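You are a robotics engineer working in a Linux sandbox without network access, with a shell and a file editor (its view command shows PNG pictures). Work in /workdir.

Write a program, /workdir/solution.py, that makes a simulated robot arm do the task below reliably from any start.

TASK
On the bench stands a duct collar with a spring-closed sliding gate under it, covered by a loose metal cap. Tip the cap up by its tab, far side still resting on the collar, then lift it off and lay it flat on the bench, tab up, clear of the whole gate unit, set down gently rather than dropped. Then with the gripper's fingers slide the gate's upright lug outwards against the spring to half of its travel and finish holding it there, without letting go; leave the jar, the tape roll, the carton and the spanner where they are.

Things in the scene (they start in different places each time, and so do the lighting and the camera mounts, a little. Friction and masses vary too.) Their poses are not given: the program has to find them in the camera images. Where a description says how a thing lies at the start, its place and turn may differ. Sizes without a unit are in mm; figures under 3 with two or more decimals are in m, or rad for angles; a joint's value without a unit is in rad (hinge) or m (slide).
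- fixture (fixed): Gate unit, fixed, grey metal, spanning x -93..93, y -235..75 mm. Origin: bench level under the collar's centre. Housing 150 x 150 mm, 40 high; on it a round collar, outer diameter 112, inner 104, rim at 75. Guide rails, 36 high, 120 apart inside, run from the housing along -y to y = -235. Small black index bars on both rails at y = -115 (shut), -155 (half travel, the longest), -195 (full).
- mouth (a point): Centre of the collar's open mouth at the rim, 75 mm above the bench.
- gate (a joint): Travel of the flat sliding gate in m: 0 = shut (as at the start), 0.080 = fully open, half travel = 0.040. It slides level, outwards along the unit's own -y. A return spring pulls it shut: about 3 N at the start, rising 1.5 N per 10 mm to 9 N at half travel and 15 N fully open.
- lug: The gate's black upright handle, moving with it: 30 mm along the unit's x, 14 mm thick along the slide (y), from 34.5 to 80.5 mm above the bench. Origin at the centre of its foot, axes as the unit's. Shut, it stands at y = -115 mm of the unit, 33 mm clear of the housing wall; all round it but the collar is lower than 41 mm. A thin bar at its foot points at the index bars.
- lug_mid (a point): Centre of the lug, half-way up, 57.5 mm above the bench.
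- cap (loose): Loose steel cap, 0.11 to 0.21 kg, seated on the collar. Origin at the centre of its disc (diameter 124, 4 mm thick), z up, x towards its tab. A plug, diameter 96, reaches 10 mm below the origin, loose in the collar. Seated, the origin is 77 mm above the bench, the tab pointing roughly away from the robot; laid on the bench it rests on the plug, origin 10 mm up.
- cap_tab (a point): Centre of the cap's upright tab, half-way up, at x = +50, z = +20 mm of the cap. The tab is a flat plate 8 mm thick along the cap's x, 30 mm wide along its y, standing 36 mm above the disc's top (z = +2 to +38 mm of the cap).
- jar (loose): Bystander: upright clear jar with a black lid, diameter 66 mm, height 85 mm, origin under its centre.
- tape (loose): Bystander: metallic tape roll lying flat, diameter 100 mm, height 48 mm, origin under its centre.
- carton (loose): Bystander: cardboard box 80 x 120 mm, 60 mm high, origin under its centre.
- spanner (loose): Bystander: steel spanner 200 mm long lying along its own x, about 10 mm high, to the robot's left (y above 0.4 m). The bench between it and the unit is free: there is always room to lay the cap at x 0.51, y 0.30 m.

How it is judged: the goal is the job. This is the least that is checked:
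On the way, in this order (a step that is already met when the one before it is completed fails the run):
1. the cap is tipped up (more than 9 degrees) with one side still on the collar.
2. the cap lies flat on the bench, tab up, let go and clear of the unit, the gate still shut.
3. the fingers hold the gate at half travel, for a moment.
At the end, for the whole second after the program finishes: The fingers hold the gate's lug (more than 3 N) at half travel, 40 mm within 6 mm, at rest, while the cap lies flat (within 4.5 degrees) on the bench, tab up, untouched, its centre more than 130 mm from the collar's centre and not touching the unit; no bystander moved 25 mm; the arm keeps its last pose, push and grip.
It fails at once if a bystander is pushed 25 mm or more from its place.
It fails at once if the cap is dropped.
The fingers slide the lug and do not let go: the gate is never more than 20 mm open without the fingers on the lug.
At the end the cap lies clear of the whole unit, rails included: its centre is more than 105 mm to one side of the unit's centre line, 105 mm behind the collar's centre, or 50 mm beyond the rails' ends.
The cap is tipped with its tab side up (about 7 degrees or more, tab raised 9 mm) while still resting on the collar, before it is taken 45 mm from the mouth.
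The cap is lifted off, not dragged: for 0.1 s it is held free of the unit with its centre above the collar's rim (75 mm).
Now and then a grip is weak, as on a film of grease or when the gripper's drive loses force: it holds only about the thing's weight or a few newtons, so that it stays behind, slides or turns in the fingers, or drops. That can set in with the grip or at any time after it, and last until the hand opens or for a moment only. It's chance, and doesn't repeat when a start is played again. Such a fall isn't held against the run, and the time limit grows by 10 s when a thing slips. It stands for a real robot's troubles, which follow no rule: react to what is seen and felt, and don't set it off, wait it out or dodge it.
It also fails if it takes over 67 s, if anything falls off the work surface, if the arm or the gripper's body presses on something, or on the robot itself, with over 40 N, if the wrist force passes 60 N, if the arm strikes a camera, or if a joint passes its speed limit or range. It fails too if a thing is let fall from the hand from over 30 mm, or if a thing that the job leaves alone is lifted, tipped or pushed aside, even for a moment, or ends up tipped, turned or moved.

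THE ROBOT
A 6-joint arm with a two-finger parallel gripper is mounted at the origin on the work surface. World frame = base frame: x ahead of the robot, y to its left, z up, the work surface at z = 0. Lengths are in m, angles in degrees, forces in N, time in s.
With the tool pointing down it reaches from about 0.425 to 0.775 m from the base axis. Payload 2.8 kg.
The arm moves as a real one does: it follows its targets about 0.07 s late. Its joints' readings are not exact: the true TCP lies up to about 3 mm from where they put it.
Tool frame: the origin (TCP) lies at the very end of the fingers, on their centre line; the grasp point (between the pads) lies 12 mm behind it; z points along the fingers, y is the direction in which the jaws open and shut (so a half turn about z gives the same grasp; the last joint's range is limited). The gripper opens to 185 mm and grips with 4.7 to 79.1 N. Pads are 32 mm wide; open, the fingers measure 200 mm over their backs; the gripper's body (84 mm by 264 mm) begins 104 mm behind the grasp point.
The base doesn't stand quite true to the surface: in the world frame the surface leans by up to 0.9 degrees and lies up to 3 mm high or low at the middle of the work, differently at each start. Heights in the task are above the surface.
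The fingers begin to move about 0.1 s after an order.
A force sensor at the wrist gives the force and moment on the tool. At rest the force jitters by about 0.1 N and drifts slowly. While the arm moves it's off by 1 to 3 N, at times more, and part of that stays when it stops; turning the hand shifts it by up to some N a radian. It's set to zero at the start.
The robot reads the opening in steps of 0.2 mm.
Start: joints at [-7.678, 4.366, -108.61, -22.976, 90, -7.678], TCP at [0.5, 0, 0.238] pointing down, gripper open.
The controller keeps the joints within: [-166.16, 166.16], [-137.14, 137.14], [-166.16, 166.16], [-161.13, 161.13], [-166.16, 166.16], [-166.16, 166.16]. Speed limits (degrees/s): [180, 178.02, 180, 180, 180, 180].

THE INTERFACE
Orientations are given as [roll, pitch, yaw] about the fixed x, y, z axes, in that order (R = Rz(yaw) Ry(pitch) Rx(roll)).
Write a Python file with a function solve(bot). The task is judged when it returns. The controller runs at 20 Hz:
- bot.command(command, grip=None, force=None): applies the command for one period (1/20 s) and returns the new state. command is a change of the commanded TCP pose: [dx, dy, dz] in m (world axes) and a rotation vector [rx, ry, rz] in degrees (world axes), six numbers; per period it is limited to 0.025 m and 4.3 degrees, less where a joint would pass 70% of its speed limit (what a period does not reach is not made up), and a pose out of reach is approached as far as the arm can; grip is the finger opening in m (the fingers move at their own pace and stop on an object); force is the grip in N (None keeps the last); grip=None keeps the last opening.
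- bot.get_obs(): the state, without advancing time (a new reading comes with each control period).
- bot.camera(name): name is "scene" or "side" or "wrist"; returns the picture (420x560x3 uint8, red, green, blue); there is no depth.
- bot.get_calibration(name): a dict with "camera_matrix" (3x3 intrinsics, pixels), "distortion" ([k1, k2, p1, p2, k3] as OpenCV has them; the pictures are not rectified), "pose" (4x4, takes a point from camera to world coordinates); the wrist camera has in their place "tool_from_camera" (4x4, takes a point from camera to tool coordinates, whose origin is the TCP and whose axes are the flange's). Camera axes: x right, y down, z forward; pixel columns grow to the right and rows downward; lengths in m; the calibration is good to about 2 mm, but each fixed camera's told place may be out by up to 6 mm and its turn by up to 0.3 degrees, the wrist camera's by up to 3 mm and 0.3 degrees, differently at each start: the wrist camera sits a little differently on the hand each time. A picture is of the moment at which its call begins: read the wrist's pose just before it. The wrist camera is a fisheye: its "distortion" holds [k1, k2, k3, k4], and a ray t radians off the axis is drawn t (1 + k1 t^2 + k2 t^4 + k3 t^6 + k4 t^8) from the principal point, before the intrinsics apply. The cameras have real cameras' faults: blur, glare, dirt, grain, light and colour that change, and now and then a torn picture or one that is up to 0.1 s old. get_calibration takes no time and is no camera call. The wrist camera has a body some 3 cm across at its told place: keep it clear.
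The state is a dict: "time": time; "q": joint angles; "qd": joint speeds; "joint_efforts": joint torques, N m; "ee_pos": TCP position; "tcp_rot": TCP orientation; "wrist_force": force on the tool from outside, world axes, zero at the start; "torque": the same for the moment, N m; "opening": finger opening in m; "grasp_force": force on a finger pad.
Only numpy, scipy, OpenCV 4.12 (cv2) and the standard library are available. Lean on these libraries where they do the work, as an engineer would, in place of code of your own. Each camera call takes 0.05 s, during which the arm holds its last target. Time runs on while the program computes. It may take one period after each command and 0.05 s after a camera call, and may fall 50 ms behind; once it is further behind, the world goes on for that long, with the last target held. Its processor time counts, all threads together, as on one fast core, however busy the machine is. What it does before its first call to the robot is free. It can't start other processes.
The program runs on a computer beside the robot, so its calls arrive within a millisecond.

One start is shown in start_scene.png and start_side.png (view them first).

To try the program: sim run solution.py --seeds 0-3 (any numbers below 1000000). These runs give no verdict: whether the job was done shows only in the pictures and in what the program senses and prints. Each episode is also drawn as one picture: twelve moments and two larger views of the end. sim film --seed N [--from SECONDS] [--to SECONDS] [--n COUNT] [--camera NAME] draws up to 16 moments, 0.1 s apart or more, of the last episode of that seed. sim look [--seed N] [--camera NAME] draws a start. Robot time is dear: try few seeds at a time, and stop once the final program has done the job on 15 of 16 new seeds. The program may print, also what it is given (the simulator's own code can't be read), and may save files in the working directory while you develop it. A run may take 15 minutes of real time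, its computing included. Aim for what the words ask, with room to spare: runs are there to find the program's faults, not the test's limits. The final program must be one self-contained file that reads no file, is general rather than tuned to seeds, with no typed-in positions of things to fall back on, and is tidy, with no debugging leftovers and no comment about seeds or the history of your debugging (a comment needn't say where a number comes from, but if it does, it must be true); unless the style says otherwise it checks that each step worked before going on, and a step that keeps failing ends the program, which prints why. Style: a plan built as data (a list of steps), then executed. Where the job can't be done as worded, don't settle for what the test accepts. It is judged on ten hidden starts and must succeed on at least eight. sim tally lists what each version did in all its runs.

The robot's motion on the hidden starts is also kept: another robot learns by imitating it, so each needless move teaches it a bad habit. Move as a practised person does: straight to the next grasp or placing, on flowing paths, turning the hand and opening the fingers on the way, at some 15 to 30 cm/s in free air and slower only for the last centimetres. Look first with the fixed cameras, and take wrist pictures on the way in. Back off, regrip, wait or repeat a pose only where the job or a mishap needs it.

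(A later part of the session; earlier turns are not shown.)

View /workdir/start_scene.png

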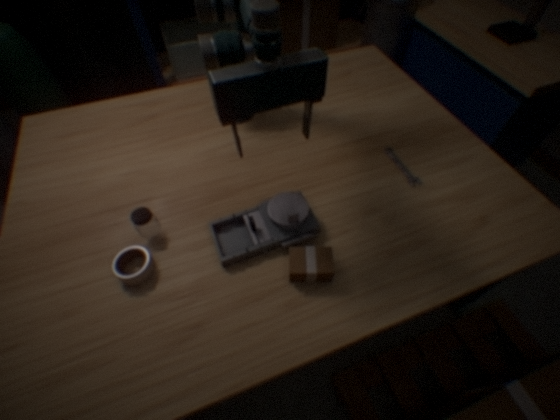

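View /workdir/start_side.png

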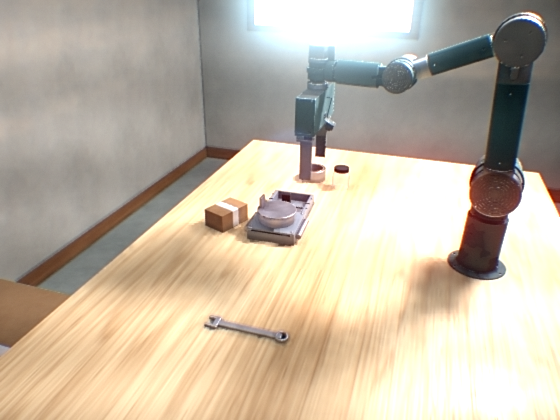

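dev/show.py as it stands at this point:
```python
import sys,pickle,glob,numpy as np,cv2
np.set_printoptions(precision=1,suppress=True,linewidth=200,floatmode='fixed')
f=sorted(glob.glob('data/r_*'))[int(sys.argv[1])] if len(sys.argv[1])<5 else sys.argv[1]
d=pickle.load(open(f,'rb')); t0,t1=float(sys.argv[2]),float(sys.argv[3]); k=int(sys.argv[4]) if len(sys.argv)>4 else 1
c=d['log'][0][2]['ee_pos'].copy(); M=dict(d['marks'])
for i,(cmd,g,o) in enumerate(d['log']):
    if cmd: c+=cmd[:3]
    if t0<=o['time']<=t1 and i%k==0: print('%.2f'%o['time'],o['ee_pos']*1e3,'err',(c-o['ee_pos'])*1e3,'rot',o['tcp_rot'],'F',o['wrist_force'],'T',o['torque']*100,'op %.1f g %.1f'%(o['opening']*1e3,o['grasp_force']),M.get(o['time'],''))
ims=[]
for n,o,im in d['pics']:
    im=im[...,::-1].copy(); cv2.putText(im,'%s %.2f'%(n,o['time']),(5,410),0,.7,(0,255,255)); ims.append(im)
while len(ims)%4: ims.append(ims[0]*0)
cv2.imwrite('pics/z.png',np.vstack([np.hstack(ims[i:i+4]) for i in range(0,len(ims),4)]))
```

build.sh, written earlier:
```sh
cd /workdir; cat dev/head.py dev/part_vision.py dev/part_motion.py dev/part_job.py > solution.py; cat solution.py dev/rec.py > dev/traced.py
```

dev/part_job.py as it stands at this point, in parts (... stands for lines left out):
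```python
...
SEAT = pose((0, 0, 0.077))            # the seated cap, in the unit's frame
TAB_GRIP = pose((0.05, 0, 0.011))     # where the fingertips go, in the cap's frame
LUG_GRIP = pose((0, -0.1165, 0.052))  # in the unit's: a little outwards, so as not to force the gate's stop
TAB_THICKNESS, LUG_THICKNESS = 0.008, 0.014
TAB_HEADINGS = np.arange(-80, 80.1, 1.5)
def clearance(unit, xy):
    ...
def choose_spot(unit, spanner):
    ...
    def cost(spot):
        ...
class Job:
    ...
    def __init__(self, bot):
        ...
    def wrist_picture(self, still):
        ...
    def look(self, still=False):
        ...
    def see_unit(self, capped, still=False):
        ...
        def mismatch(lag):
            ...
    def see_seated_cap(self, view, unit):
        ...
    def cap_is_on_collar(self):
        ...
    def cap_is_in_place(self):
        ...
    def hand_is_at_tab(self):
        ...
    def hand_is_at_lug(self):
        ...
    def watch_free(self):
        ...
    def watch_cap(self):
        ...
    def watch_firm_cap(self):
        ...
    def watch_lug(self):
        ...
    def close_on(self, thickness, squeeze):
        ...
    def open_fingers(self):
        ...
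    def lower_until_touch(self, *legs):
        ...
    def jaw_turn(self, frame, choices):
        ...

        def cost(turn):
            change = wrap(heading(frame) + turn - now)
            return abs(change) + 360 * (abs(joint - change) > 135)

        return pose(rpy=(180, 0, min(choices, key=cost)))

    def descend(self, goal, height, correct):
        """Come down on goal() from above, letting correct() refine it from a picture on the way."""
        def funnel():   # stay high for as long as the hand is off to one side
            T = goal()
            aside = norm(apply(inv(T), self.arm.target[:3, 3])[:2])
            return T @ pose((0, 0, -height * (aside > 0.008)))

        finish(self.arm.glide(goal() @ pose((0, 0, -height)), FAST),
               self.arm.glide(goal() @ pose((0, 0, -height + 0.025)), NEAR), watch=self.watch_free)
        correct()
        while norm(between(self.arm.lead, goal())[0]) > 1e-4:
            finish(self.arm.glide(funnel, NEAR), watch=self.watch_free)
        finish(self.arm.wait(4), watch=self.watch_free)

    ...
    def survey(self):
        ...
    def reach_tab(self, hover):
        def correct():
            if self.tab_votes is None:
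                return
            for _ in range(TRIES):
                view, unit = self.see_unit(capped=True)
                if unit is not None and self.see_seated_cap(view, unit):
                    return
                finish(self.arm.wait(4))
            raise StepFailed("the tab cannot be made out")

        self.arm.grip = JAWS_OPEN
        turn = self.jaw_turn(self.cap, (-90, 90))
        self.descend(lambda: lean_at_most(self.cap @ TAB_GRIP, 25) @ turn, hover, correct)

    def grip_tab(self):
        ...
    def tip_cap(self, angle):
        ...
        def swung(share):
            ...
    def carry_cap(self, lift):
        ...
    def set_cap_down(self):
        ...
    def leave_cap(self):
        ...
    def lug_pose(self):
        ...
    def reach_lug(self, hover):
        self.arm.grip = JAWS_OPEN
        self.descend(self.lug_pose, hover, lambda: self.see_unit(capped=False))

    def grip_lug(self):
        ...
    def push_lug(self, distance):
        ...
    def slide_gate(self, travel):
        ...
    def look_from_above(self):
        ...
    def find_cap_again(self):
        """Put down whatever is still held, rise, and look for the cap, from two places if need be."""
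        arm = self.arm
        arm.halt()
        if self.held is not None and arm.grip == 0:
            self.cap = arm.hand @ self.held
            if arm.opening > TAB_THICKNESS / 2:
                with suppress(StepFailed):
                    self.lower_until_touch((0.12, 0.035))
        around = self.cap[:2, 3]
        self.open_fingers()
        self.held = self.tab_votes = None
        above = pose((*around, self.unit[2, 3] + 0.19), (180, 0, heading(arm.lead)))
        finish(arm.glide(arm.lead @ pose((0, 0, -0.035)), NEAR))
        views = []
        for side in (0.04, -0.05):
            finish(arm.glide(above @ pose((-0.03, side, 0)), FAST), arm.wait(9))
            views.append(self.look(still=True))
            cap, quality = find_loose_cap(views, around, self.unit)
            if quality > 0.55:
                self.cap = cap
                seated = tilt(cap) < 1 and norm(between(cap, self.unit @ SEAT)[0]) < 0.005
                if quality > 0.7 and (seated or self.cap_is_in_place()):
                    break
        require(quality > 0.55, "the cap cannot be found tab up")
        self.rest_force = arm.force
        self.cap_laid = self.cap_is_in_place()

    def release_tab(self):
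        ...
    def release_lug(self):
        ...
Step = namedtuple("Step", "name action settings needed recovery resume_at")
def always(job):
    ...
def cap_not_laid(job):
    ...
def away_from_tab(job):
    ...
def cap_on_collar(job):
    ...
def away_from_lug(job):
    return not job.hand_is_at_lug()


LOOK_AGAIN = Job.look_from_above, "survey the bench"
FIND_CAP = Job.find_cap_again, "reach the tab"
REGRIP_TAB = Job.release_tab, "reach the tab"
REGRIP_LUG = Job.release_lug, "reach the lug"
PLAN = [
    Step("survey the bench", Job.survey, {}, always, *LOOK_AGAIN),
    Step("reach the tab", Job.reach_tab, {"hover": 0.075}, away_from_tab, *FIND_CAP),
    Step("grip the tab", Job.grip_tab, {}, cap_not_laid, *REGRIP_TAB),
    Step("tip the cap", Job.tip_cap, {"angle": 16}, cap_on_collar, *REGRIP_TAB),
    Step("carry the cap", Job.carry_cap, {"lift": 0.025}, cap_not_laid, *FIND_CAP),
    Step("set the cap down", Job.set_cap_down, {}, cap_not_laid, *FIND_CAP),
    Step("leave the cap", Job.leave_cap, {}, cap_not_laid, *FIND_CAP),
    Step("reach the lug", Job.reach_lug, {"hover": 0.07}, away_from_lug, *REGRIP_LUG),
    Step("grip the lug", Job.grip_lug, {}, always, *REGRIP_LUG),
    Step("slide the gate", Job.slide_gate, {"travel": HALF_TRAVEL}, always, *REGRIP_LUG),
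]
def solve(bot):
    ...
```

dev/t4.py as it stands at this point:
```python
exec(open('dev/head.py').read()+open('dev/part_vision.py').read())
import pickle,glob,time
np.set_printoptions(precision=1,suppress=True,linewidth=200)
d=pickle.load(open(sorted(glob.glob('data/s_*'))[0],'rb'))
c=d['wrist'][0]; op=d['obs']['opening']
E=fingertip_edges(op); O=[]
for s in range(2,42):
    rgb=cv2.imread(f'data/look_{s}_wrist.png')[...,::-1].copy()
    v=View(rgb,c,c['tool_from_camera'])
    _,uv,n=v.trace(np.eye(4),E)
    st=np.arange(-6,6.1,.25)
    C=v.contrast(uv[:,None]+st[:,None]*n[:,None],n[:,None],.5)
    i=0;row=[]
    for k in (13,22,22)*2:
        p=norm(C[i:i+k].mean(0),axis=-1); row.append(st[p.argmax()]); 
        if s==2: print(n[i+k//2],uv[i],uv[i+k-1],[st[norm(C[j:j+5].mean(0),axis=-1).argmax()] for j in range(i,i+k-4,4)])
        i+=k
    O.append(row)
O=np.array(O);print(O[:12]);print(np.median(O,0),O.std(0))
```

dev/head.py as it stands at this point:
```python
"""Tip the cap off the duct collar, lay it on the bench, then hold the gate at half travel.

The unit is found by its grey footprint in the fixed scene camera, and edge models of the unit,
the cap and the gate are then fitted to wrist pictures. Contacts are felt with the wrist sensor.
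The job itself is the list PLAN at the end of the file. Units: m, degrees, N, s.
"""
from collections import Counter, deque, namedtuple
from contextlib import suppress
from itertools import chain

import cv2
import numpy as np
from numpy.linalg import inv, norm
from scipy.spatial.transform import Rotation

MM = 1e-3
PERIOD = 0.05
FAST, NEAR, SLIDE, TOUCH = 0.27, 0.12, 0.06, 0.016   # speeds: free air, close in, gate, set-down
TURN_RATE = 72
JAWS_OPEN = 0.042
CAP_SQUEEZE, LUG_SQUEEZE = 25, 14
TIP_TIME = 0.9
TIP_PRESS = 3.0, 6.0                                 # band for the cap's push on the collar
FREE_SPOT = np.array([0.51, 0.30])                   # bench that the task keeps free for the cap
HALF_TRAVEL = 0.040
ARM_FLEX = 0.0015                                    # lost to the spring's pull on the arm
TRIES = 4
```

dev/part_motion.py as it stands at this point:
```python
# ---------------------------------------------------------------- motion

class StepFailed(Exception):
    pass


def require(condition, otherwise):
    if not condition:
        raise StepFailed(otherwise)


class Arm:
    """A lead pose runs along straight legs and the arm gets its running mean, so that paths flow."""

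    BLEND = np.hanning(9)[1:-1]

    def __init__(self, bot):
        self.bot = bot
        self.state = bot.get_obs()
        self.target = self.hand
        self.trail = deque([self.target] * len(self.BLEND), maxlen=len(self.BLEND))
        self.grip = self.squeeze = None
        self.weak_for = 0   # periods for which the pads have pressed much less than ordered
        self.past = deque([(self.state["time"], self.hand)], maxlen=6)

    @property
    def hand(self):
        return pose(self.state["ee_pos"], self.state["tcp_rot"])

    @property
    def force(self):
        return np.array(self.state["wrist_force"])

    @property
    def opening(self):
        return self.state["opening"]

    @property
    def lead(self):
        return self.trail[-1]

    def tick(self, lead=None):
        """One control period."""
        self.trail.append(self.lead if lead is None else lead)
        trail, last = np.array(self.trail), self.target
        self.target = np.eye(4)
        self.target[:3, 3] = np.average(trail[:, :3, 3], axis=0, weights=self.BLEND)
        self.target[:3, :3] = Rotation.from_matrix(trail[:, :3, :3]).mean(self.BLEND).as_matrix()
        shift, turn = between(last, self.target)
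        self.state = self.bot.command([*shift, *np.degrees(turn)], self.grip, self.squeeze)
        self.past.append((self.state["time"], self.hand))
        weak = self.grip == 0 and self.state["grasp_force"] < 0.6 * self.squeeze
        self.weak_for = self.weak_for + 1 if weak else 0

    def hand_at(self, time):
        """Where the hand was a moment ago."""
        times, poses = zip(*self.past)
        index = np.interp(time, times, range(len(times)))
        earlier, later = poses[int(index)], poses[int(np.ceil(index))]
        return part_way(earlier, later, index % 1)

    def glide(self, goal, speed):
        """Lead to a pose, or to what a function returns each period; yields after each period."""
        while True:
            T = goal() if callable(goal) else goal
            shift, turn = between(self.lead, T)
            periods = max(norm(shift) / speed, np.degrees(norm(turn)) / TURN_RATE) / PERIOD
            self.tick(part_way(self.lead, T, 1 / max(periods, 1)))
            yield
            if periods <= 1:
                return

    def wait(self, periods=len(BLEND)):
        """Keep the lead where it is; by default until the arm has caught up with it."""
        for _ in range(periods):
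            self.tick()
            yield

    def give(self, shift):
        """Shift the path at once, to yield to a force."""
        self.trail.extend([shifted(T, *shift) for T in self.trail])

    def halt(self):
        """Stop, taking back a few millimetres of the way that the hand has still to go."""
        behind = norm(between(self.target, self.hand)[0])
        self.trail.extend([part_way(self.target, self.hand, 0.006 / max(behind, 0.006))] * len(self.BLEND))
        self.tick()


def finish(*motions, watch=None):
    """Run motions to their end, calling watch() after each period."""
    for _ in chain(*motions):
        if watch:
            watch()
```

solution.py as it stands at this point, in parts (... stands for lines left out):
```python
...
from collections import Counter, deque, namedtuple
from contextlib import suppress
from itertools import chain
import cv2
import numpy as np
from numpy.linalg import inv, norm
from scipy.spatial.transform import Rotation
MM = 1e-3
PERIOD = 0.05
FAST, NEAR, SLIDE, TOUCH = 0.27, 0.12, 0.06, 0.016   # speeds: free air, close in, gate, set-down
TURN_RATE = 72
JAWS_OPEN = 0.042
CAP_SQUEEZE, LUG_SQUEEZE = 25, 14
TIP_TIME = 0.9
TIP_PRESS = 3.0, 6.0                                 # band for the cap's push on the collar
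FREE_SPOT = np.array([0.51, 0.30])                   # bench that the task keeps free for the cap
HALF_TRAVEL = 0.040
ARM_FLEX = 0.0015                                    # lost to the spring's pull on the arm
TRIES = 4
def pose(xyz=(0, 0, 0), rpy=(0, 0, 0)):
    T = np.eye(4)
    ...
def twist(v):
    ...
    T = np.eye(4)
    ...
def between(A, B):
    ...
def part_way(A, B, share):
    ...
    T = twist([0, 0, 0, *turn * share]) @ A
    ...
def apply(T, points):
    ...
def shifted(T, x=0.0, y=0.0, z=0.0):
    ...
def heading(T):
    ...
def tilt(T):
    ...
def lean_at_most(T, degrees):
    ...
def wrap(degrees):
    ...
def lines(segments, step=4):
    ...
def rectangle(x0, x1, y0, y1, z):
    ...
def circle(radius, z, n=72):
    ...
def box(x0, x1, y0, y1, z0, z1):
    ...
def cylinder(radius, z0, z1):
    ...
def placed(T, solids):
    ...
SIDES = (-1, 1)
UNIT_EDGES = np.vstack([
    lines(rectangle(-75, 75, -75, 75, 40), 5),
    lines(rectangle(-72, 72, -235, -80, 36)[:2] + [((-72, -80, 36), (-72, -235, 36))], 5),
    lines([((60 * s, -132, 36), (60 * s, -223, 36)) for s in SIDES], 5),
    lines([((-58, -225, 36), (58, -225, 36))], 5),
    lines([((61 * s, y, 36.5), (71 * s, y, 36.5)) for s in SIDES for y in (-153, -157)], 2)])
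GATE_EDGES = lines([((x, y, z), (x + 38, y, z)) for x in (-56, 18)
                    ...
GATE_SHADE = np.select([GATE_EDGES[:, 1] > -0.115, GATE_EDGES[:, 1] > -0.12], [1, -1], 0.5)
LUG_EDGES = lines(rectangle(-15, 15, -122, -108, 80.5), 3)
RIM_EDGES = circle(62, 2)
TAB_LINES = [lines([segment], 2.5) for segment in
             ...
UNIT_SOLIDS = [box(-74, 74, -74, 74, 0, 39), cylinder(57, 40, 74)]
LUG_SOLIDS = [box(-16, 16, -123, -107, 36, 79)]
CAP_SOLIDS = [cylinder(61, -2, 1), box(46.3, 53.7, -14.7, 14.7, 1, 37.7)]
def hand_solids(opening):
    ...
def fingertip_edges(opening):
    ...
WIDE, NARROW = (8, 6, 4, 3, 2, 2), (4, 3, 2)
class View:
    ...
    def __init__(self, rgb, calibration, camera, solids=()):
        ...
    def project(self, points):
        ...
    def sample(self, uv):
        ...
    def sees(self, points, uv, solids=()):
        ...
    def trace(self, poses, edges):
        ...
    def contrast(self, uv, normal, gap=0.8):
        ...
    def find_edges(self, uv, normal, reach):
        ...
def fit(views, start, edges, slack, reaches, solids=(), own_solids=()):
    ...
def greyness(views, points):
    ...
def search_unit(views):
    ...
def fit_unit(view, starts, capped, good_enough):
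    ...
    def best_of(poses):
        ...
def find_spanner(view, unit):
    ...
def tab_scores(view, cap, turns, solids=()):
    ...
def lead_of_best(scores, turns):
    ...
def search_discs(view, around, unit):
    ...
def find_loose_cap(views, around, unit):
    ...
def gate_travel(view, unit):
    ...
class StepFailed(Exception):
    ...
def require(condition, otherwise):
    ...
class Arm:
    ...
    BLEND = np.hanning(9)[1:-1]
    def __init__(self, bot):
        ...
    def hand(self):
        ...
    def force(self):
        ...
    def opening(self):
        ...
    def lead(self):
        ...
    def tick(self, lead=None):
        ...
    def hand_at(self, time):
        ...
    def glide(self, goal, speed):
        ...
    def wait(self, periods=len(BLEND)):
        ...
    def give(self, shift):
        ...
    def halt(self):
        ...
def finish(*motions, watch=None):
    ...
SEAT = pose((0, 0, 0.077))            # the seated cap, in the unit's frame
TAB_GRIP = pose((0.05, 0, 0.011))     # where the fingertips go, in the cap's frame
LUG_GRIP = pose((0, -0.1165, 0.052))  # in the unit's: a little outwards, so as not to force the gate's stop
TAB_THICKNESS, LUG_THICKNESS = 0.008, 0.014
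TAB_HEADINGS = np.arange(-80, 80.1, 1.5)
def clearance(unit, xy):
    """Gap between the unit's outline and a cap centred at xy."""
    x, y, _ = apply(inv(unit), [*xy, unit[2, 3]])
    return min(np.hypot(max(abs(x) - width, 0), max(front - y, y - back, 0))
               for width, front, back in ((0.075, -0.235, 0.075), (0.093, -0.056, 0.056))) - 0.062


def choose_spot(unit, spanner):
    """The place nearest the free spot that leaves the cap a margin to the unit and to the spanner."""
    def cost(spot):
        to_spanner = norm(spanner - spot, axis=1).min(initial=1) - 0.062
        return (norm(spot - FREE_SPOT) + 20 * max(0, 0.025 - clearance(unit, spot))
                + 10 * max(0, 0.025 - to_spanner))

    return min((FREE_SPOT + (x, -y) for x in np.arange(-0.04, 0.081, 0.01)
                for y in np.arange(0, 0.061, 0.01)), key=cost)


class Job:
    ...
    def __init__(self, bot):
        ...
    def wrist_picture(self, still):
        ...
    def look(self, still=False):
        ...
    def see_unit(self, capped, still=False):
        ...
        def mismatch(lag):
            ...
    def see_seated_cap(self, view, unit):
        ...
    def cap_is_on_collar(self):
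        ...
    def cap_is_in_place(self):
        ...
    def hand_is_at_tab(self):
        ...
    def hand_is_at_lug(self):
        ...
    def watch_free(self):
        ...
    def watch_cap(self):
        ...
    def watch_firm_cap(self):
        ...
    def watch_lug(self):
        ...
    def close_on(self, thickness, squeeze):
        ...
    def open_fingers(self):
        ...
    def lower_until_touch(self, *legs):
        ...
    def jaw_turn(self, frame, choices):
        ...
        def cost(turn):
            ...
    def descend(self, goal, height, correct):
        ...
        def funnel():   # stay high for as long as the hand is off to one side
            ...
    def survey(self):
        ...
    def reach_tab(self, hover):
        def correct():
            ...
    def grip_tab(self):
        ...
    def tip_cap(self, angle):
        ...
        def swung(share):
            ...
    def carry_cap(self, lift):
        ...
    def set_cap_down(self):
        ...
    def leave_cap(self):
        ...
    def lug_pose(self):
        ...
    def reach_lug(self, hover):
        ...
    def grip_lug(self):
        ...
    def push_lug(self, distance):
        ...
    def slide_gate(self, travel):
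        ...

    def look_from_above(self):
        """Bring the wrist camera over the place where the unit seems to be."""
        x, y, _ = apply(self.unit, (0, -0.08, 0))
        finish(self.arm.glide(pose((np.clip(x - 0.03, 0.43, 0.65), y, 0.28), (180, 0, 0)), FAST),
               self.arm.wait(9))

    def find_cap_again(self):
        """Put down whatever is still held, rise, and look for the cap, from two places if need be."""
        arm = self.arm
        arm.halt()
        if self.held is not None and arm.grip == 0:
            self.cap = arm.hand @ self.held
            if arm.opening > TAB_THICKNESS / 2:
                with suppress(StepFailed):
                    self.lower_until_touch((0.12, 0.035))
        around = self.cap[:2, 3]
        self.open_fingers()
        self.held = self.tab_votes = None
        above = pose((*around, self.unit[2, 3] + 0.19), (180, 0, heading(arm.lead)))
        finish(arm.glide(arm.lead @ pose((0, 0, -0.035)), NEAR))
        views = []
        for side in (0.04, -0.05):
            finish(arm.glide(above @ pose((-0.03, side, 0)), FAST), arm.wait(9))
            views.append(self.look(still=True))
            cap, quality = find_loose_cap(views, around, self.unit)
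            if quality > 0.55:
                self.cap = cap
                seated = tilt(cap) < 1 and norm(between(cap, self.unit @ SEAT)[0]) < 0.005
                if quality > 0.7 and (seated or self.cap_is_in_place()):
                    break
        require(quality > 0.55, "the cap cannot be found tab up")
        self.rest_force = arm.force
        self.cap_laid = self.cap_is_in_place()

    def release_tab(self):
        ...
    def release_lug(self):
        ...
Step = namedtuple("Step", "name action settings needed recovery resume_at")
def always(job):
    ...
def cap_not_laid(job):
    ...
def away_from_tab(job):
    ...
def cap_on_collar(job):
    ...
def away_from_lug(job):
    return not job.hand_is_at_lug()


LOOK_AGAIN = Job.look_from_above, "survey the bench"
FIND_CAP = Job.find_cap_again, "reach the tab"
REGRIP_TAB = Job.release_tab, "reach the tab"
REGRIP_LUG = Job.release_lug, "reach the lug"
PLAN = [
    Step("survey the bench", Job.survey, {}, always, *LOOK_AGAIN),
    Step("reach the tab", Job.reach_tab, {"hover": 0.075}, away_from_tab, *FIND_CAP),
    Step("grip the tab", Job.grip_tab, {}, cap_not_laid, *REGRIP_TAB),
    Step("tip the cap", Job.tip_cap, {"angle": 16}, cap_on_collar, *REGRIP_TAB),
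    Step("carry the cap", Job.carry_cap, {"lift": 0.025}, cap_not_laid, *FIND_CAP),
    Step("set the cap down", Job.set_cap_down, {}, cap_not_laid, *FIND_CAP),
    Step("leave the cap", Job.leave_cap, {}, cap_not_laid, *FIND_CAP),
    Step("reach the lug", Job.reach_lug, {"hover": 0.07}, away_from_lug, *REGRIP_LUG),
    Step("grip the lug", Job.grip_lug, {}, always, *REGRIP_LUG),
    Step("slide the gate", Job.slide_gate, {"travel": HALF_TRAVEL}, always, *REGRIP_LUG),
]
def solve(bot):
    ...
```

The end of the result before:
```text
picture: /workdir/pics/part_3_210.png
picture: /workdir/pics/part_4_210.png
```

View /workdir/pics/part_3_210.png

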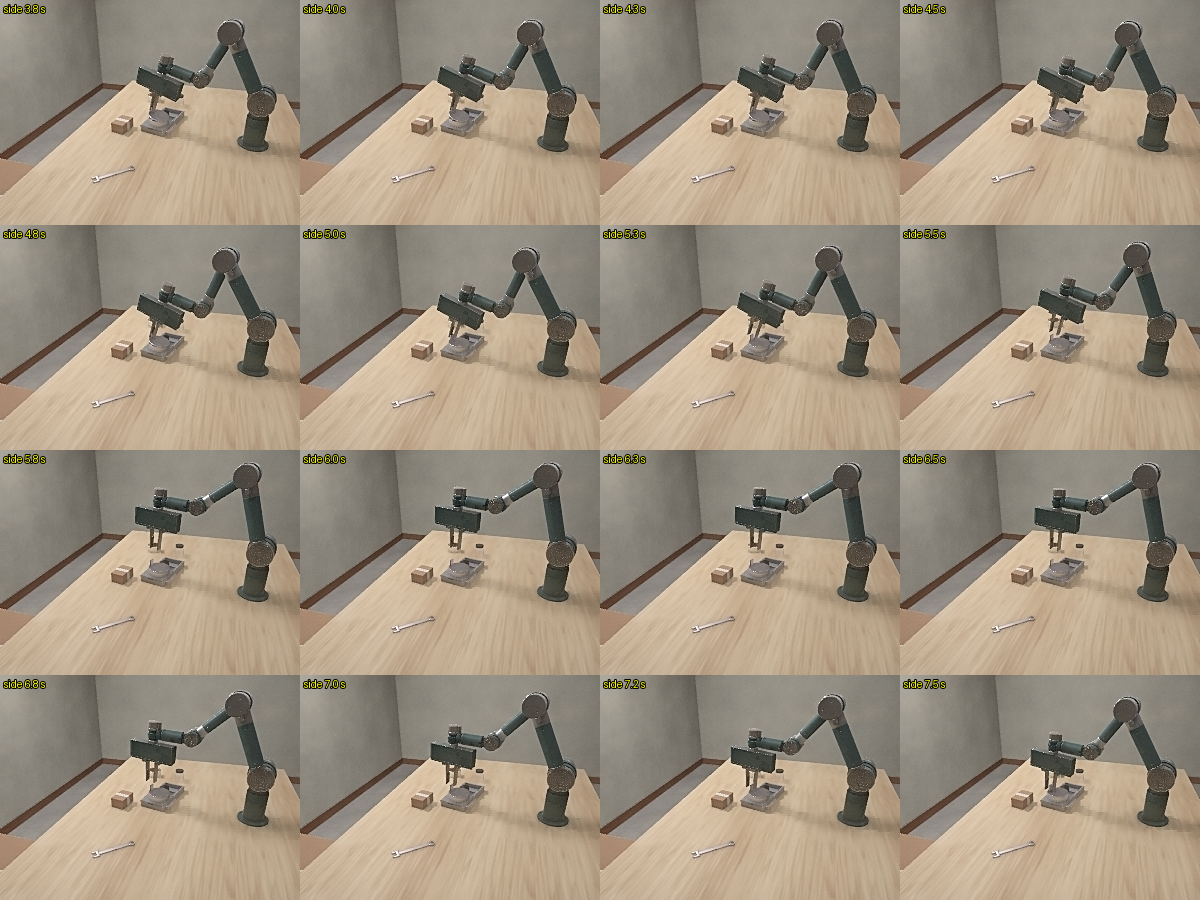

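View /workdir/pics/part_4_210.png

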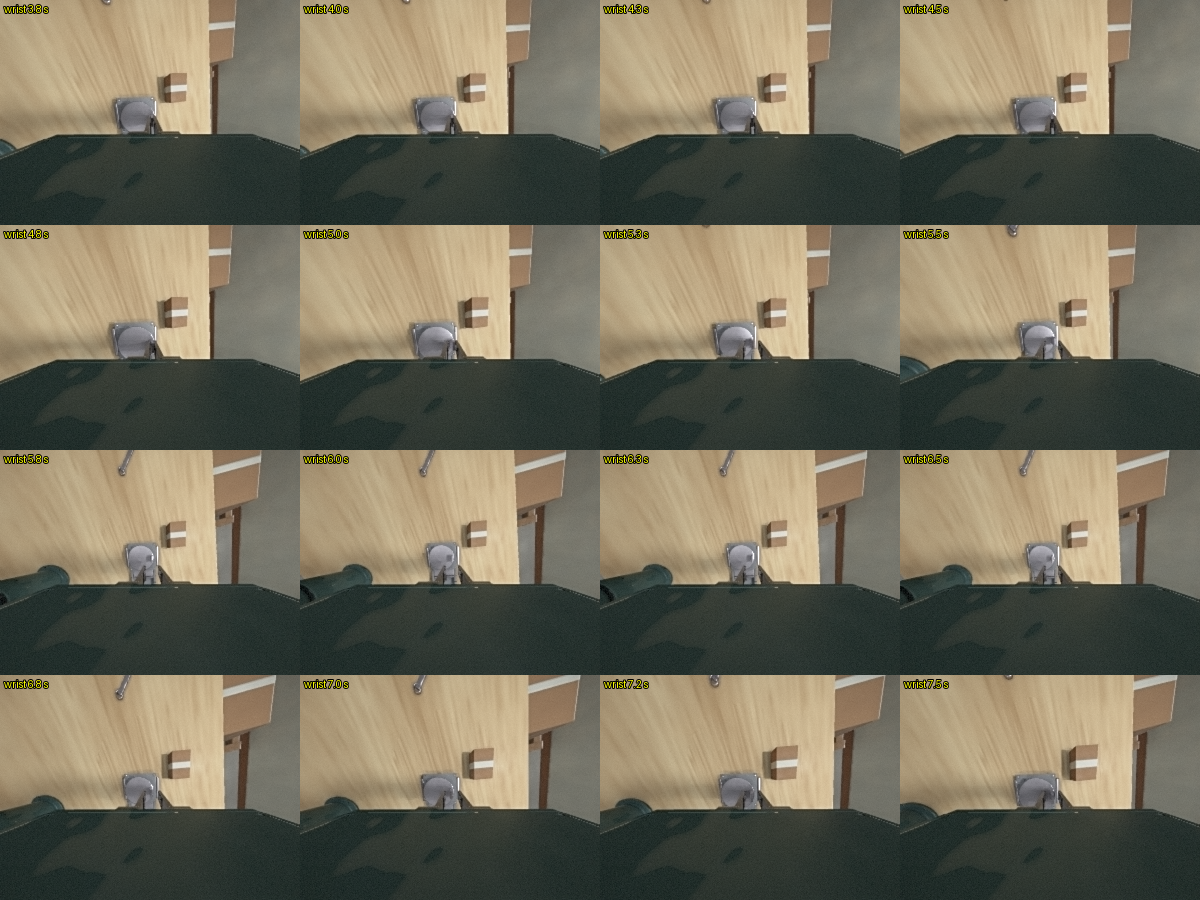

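```bash
cd /workdir; . dev/inj.sh; inj 210 "carry the cap" 0.0 0.9 weak; python3 dev/show.py -1 5 7 3 | cut -c1-130
python3 - <<'E'
exec(open('dev/ed.py').read())
edit('dev/head.py','TURN_RATE = 72\n','''TURN_RATE, LEAN_RATE = 72, 28                        # about the vertical, and away from it
JOINT_SPEED_CAP = 120                                # just under where the controller cuts a command short
''')
edit('dev/part_motion.py',
'''        self.past = deque(''','''        self.cut_short = False
        self.past = deque(''',
'''        weak = self.grip''','''        self.cut_short |= bool(np.abs(self.state["qd"]).max() > JOINT_SPEED_CAP)
        weak = self.grip''',
'''            T = goal() if''','''            if self.cut_short:
                yield from self.resync()
            T = goal() if''',
'''            periods = max(norm(shift) / speed, np.degrees(norm(turn)) / TURN_RATE) / PERIOD
''','''            turn = np.degrees(turn)
            periods = max(norm(shift) / speed, norm(turn) / TURN_RATE, norm(turn[:2]) / LEAN_RATE) / PERIOD
''',
'''    def give(''','''    def resync(self):
        """Come to rest and carry on from where the hand really is."""
        yield from self.wait(10)
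        self.target, self.cut_short = self.hand, False
        self.trail.extend([self.target] * len(self.BLEND))

    def give(''')
edit('dev/part_job.py',
'def descend(self, goal, height, correct):','def descend(self, goal, height, speed, correct):',
'self.arm.glide(funnel, NEAR)','self.arm.glide(funnel, speed)',
'''        self.descend(lambda: lean_at_most(self.cap @ TAB_GRIP, 25) @ turn, hover, correct)''',
'''        speed = WARY if self.tab_votes is None else NEAR
        self.descend(lambda: lean_at_most(self.cap @ TAB_GRIP, 25) @ turn, hover, speed, correct)''',
'self.descend(self.lug_pose, hover, lambda','self.descend(self.lug_pose, hover, NEAR, lambda',
'''                with suppress(StepFailed):
                    self.lower_until_touch((0.12, 0.035))
''','''                with suppress(StepFailed):
                    level = lean_at_most(self.cap, 0.1) @ inv(self.held)
                    finish(arm.glide(level, NEAR), watch=self.watch_cap)
                    self.lower_until_touch((0.12, WARY))
                arm.halt()
''',
'''FAST), arm.wait(9))
            views''','''FAST), arm.resync())
            views''')
edit('dev/head.py','FAST, NEAR, SLIDE, TOUCH = 0.27, 0.12, 0.06, 0.016   # speeds: free air, close in, gate, set-down',
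'''FAST, NEAR, SLIDE = 0.27, 0.12, 0.06                 # speeds: free air, close in, gate
WARY, TOUCH = 0.04, 0.016                            # after a mishap, setting down''')
E
sh dev/build.sh; inj 210 "carry the cap" 0.0 0.9 weak; python3 dev/show.py -1 3.9 9 3 | cut -c1-170
```

```text
seed 210: stopped at 7.57 s: the force at the wrist passed 60 N (7.57 s, 0.45 s of it while the program computed)
  peaks (forces smoothed over 0.04 s; joint_speed as a share of its limit): {'wrist_N': 68.25, 'joint_speed': 0.7}
  printed:
        tab -16 lead 2.13
      0.00 survey the bench U [534.6 -19.8   0.2] h-13.0 t0.0 C [533.4 -18.9  77.2] h-15.5 t0.0
        tab -16 lead 1.84
      2.48 reach the tab U [533.7 -19.2   0.2] h-13.4 t0.0 C [533.1 -18.8  77.2] h-15.5 t0.0
    Could not carry the cap: the grip has gone weak.
        tab -15 lead 1.89
      6.03 found [529.7 -18.9  75.1] h-15.0 t0.0 False
    Could not reach the tab: the hand met something.
    /workdir/data/r_1799214610213.pkl
seed 210 drawn, picture: /workdir/pics/film_56_210.png
1 run
5.03 [576.3 -31.7 100.3] err [ 0.0 -0.5  1.3] rot [163.8  -0.5  74.6] F [-0.3  0.5 -0.2] T [10.7 40.0 -1.0] op 22.4 g 0.0 
5.17 [575.7 -31.6 100.9] err [-0.3 -0.3  4.1] rot [164.0  -0.5  74.6] F [-0.5  0.1 -0.9] T [10.1 40.4 -3.1] op 40.6 g 0.0 
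5.33 [574.0 -31.4 111.5] err [-2.5  0.4  7.4] rot [163.9  -0.5  74.6] F [-0.1 -0.4 -0.6] T [ 9.4 40.0 -1.6] op 41.9 g 0.0 
5.47 [566.1 -30.6 126.4] err [ 0.8 -3.1 12.7] rot [164.9  -0.4  74.6] F [-1.7  0.8 -0.2] T [18.7 47.5 -0.4] op 42.1 g 0.0 
5.62 [560.6 -37.9 147.2] err [  2.4 -10.5  22.4] rot [169.8  -0.3  74.6] F [-1.1 -0.5  1.0] T [11.1 28.3 -0.5] op 42.1 g 0.0 
5.78 [562.5 -50.3 173.1] err [-1.7 -8.3 15.5] rot [175.1  -0.2  74.5] F [ 0.1 -0.6  0.8] T [-2.8 12.5 -3.5] op 42.1 g 0.0 
5.92 [564.4 -55.5 183.1] err [-3.8 -4.1  7.1] rot [176.8  -0.2  74.4] F [ 0.3 -0.5  1.0] T [-1.1  2.4 -2.9] op 42.1 g 0.0 
6.40 [562.8 -55.0 180.3] err [-2.0 -4.2  9.6] rot [177.3  -0.1  74.5] F [-0.6  0.3  0.2] T [ 2.2  8.3 -1.6] op 42.1 g 0.0 
6.55 [564.3 -52.3 175.8] err [2.6 2.8 4.0] rot [177.4  -0.2  74.5] F [-1.6 -1.8  1.1] T [-11.3  16.0  -3.4] op 42.1 g 0.0 
6.70 [574.5 -36.0 157.7] err [2.0 1.7 2.5] rot [177.5  -0.2  74.8] F [-0.0  1.2 -1.0] T [10.8  4.7 -1.2] op 42.1 g 0.0 
6.85 [581.6 -27.4 140.6] err [-3.6 -4.5  3.4] rot [177.3  -0.3  75.1] F [0.0 0.7 0.4] T [ 6.8  3.1 -2.8] op 42.1 g 0.0 
7.00 [581.6 -27.1 125.6] err [-3.6 -4.8  3.7] rot [177.3  -0.3  75.1] F [-1.1  0.1  0.3] T [ 3.8  9.5 -1.2] op 42.1 g 0.0 
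seed 210: ran (20.97 s, 0.67 s of it while the program computed)
  peaks (forces smoothed over 0.04 s; joint_speed as a share of its limit): {'wrist_N': 30.34, 'joint_speed': 0.41}
  printed:
        tab -16 lead 2.13
      0.00 survey the bench U [534.6 -19.8   0.2] h-13.0 t0.0 C [533.4 -18.9  77.2] h-15.5 t0.0
        tab -16 lead 1.73
      2.46 reach the tab U [533.5 -18.9  -0.5] h-13.3 t0.0 C [532.7 -18.6  76.5] h-15.5 t0.0
    Could not carry the cap: the grip has gone weak.
        tab -21 lead 1.44
        tab -15 lead 2.34
      7.67 found [530.6 -19.2  75.3] h-15.0 t0.0 False
      10.22 reach the tab U [533.5 -18.9  -0.5] h-13.3 t0.0 C [530.6 -19.2  75.3] h-15.0 t0.0
      15.62 leave the cap U [533.5 -18.9  -0.5] h-13.3 t0.0 C [509.4 290.7   6.4] h-59.2 t0.0
    Holding the gate at 38.5 mm.
    /workdir/data/r_1799214628672.pkl
seed 210 drawn, picture: /workdir/pics/film_57_210.png
1 run
3.96 [573.7 -32.1 115.0] err [-0.2  2.2 -0.8] rot [164.3  -0.3  74.5] F [-1.4 -0.1  0.2] T [16.9 53.7 -2.4] op 8.2 g 4.8 
4.11 [573.1 -32.2 114.8] err [ 0.1  0.1 -0.1] rot [164.1  -0.2  74.4] F [-1.0  0.2 -0.2] T [21.3 60.3 -3.0] op 8.2 g 4.8 
4.26 [571.7 -31.3 111.9] err [ 2.0 -0.9  1.5] rot [165.1  -0.2  74.4] F [ 4.3 -0.6  3.0] T [-19.9 -97.1   3.1] op 8.4 g 4.7 
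4.41 [572.6 -31.2 109.2] err [ 2.2 -1.3  1.0] rot [168.3  -0.1  74.5] F [ 2.4 -1.5  0.6] T [-24.9 -44.8  -0.2] op 8.0 g 4.7 
4.56 [573.8 -31.1 105.7] err [ 2.3 -1.6  0.9] rot [172.5  -0.1  74.5] F [ 0.8  0.1 -0.5] T [ -5.2 -19.8  -2.0] op 8.4 g 4.8 
4.71 [575.4 -31.5 103.6] err [ 1.9 -1.6 -0.4] rot [176.5  -0.1  74.5] F [-0.8  0.0 -2.1] T [ -2.5 -11.0  -2.4] op 8.4 g 4.7 
4.86 [578.4 -32.1 103.3] err [-0.5 -1.1 -3.9] rot [179.0  -0.1  74.4] F [-0.2  0.5 -0.8] T [-0.8 -9.2 -3.1] op 8.2 g 4.6 
5.01 [577.7 -32.2  97.2] err [ 0.1 -1.0 -3.6] rot [179.9  -0.1  74.4] F [-0.5  0.3 -0.7] T [-1.0 -6.4 -0.9] op 7.9 g 25.0 
5.16 [578.5 -32.3  93.7] err [ 0.0 -0.3  0.1] rot [180.0  -0.1  74.4] F [0.6 0.1 1.3] T [ -0.9 -24.9  -3.4] op 7.9 g 25.0 
5.31 [578.4 -32.3  93.6] err [ 0.1 -0.3  0.3] rot [-180.0   -0.2   74.4] F [-0.6  0.1 -0.8] T [-0.2  4.9 -2.4] op 12.0 g 0.0 
5.46 [578.3 -32.5  93.6] err [ 0.2 -0.1  0.5] rot [-180.0   -0.2   74.4] F [-0.6  0.2  0.5] T [-0.7  0.5 -2.8] op 36.7 g 0.0 
5.61 [577.1 -32.4  94.4] err [ 1.4 -0.2  6.7] rot [-179.7   -0.2   74.4] F [-0.9  0.1 -0.9] T [ 1.8  0.0 -2.3] op 41.7 g 0.0 
5.76 [577.8 -32.5 108.9] err [ 0.5 -0.3  9.0] rot [-179.8   -0.2   74.4] F [-0.4  0.3  0.3] T [ 1.1  1.3 -2.5] op 42.1 g 0.0 
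5.91 [576.6 -34.8 129.9] err [-2.4 -4.1 12.2] rot [-179.9   -0.2   74.5] F [-0.3  0.8 -0.7] T [ 8.9 -4.5 -2.6] op 42.1 g 0.0 
6.06 [568.5 -46.0 159.8] err [-3.7 -6.7 14.5] rot [-179.8   -0.2   74.5] F [-1.1  0.2 -0.1] T [ 0.1  2.5 -0.7] op 42.1 g 0.0 
6.21 [563.3 -57.7 188.6] err [-2.9 -1.4  0.3] rot [179.6  -0.2  74.4] F [-1.2 -0.3  1.4] T [-6.7  5.0 -1.6] op 42.1 g 0.0 
6.36 [561.3 -59.5 192.1] err [-1.1  0.1 -2.5] rot [179.8  -0.2  74.4] F [-0.8  0.3  0.0] T [ 3.8  4.4 -2.2] op 42.1 g 0.0 
6.51 [561.2 -59.5 192.0] err [-1.0  0.1 -2.5] rot [179.8  -0.2  74.4] F [-0.9  0.1 -0.2] T [ 1.3  2.4 -1.6] op 42.1 g 0.0 
6.97 [559.5 -59.4 189.8] err [-6.7  2.1 -0.4] rot [-179.9   -0.1   74.4] F [ 0.9 -0.5  0.6] T [ -3.7 -19.5  -1.8] op 42.1 g 0.0 
7.12 [537.5 -54.6 186.5] err [-16.3   6.0   2.0] rot [-179.5   -0.0   74.4] F [ 1.0 -0.3 -0.2] T [ -5.3 -12.8  -0.0] op 42.1 g 0.0 
7.28 [499.3 -44.3 186.0] err [-13.4   5.4   1.5] rot [-179.4    0.0   74.4] F [-1.7  0.4  0.2] T [ 3.8  9.4 -2.2] op 42.1 g 0.0 
7.42 [474.4 -37.2 186.3] err [-1.6  2.0  0.8] rot [-179.4    0.1   74.5] F [-2.5  0.8  0.0] T [ 5.1 19.7 -1.2] op 42.1 g 0.0 
7.58 [472.5 -36.2 187.2] err [-0.0  1.1 -0.2] rot [-179.7    0.1   74.4] F [-0.7  0.4  0.3] T [-0.8 -0.4 -2.0] op 42.1 g 0.0 
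8.12 [473.3 -35.2 187.8] err [-0.4  0.1 -0.8] rot [-179.8    0.1   74.5] F [-0.8 -0.0 -0.2] T [ 1.3  0.6 -2.3] op 42.1 g 0.0 
8.27 [476.8 -34.4 185.9] err [11.4 -0.1 -2.7] rot [-179.8    0.1   74.5] F [-3.1  0.3  0.3] T [ 1.2 25.2 -1.3] op 42.1 g 0.0 
8.42 [505.8 -33.5 179.0] err [19.1  0.3 -4.9] rot [-179.8    0.1   74.6] F [-1.6  0.5  0.3] T [-0.9  7.8 -2.3] op 42.1 g 0.0 
8.57 [544.9 -32.3 168.1] err [16.8  0.4 -3.2] rot [-179.8    0.1   74.9] F [ 0.2  1.2 -0.9] T [ 1.5 -5.8 -2.7] op 42.1 g 0.0 
8.72 [573.2 -31.5 158.4] err [ 4.7  0.1 -4.5] rot [-179.9    0.1   75.0] F [1.3 0.3 0.6] T [  0.8 -18.1  -0.9] op 42.1 g 0.0 
8.87 [580.6 -31.8 147.8] err [-2.1  0.5 -8.2] rot [179.6   0.0  75.0] F [-0.3  0.5  0.7] T [ 0.4 -4.0 -1.8] op 42.1 g 0.0
```

```bash
cd /workdir; . dev/inj.sh; python3 - <<'E'
exec(open('dev/ed.py').read())
edit('dev/part_motion.py',('        """Come to rest and carry','    def give('),'''        """Come to rest; if the hand has ended up off its target, carry on from where it really is."""
        yield from self.wait(10)
        self.cut_short = False
        shift, turn = between(self.hand, self.target)
        if norm(shift) > 0.004 or np.degrees(norm(turn)) > 0.8:
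            self.target = self.hand
            self.trail.extend([self.target] * len(self.BLEND))

''')
edit('dev/part_job.py','def choose_spot(','''def within_reach(T):
    radius = norm(T[:2, 3])
    return shifted(T, *T[:2, 3] * (np.clip(radius, 0.44, 0.75) / radius - 1))


def choose_spot(''',
'arm.glide(above @ pose((-0.03, side, 0)), FAST)','arm.glide(within_reach(above @ pose((-0.03, side, 0))), FAST)',
('        finish(self.arm.glide(pose((np.clip','    def find_cap_again'),'''        above = within_reach(pose((x - 0.03, y, 0.28), (180, 0, 0)))
        finish(self.arm.glide(above, FAST), self.arm.resync())

''')
E
sh dev/build.sh; python3 -m pyflakes solution.py
(inj 12 "carry the cap" 0.1 0.4 weak; inj 29 "tip the cap" 0.9 0.5 drop; inj 30 "carry the cap" 0.2 0.3 drop; inj 31 "carry the cap" 0.4 9 weak; inj 32 "slide the gate" 0.7 0.5 weak) | grep -v "drawn\|1 run\|printed\|tab -\|tab [0-9]\|survey\|pkl"
```

```text
seed 12: ran (21.64 s, 0.39 s of it while the program computed)
  peaks (forces smoothed over 0.04 s; joint_speed as a share of its limit): {'wrist_N': 23.24, 'joint_speed': 0.45}
      2.42 reach the tab U [415.8 161.7  -0.4] h6.0 t0.0 C [415.0 161.5  76.6] h-12.5 t0.0
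    Could not tip the cap: the grip has gone weak.
    Could not carry the cap: the grip has gone weak.
      9.62 found [415.0 161.6  74.7] h-12.0 t0.0 False
      11.84 reach the tab U [415.8 161.7  -0.4] h6.0 t0.0 C [415.0 161.6  74.7] h-12.0 t0.0
      16.69 leave the cap U [415.8 161.7  -0.4] h6.0 t0.0 C [570.9 290.7   7.2] h-48.0 t0.0
    Holding the gate at 42.0 mm.
seed 29: ran (15.91 s, 0.26 s of it while the program computed)
  peaks (forces smoothed over 0.04 s; joint_speed as a share of its limit): {'wrist_N': 37.53, 'joint_speed': 0.42}
      2.46 reach the tab U [432.5 -10.0   2.6] h-9.7 t0.0 C [431.8  -9.7  79.6] h-15.5 t0.0
    Could not tip the cap: the grip has gone weak.
      10.51 leave the cap U [432.5 -10.0   2.6] h-9.7 t0.0 C [511.7 300.8   6.5] h-57.6 t0.1
    Holding the gate at 40.5 mm.
seed 30: ran (20.72 s, 0.57 s of it while the program computed)
  peaks (forces smoothed over 0.04 s; joint_speed as a share of its limit): {'wrist_N': 25.66, 'joint_speed': 0.46}
      2.14 reach the tab U [481.6 -70.0  -1.1] h-12.0 t0.0 C [481.2 -69.5  75.9] h-30.5 t0.0
    Could not carry the cap: the cap slipped out of the fingers.
      6.81 found [477.2 -68.3  73.6] h-31.5 t0.0 False
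      9.43 reach the tab U [481.6 -70.0  -1.1] h-12.0 t0.0 C [477.2 -68.3  73.6] h-31.5 t0.0
      15.18 leave the cap U [481.6 -70.0  -1.1] h-12.0 t0.0 C [511.9 290.9   4.9] h-66.8 t0.1
    Holding the gate at 39.0 mm.
seed 31: ran (16.28 s, 0.28 s of it while the program computed)
  peaks (forces smoothed over 0.04 s; joint_speed as a share of its limit): {'wrist_N': 15.45, 'joint_speed': 0.4}
      2.63 reach the tab U [587.1 -10.8   1.6] h20.0 t0.0 C [586.9 -11.4  78.6] h5.5 t0.0
      8.13 leave the cap U [587.1 -10.8   1.6] h20.0 t0.0 C [510.9 300.4  11.1] h57.7 t0.0
    Could not grip the lug: the grip is weak.
    Could not grip the lug: the grip is weak.
    Holding the gate at 41.5 mm.
seed 32: ran (14.93 s, 0.23 s of it while the program computed)
  peaks (forces smoothed over 0.04 s; joint_speed as a share of its limit): {'wrist_N': 31.02, 'joint_speed': 0.4}
      2.63 reach the tab U [456.5  -2.8   0.4] h-7.3 t0.0 C [456.5  -2.0  77.4] h1.0 t0.0
      7.38 leave the cap U [456.5  -2.8   0.4] h-7.3 t0.0 C [511.0 300.0   9.9] h-48.1 t0.1
    Could not slide the gate: the grip has gone weak.
    Holding the gate at 39.0 mm.
```

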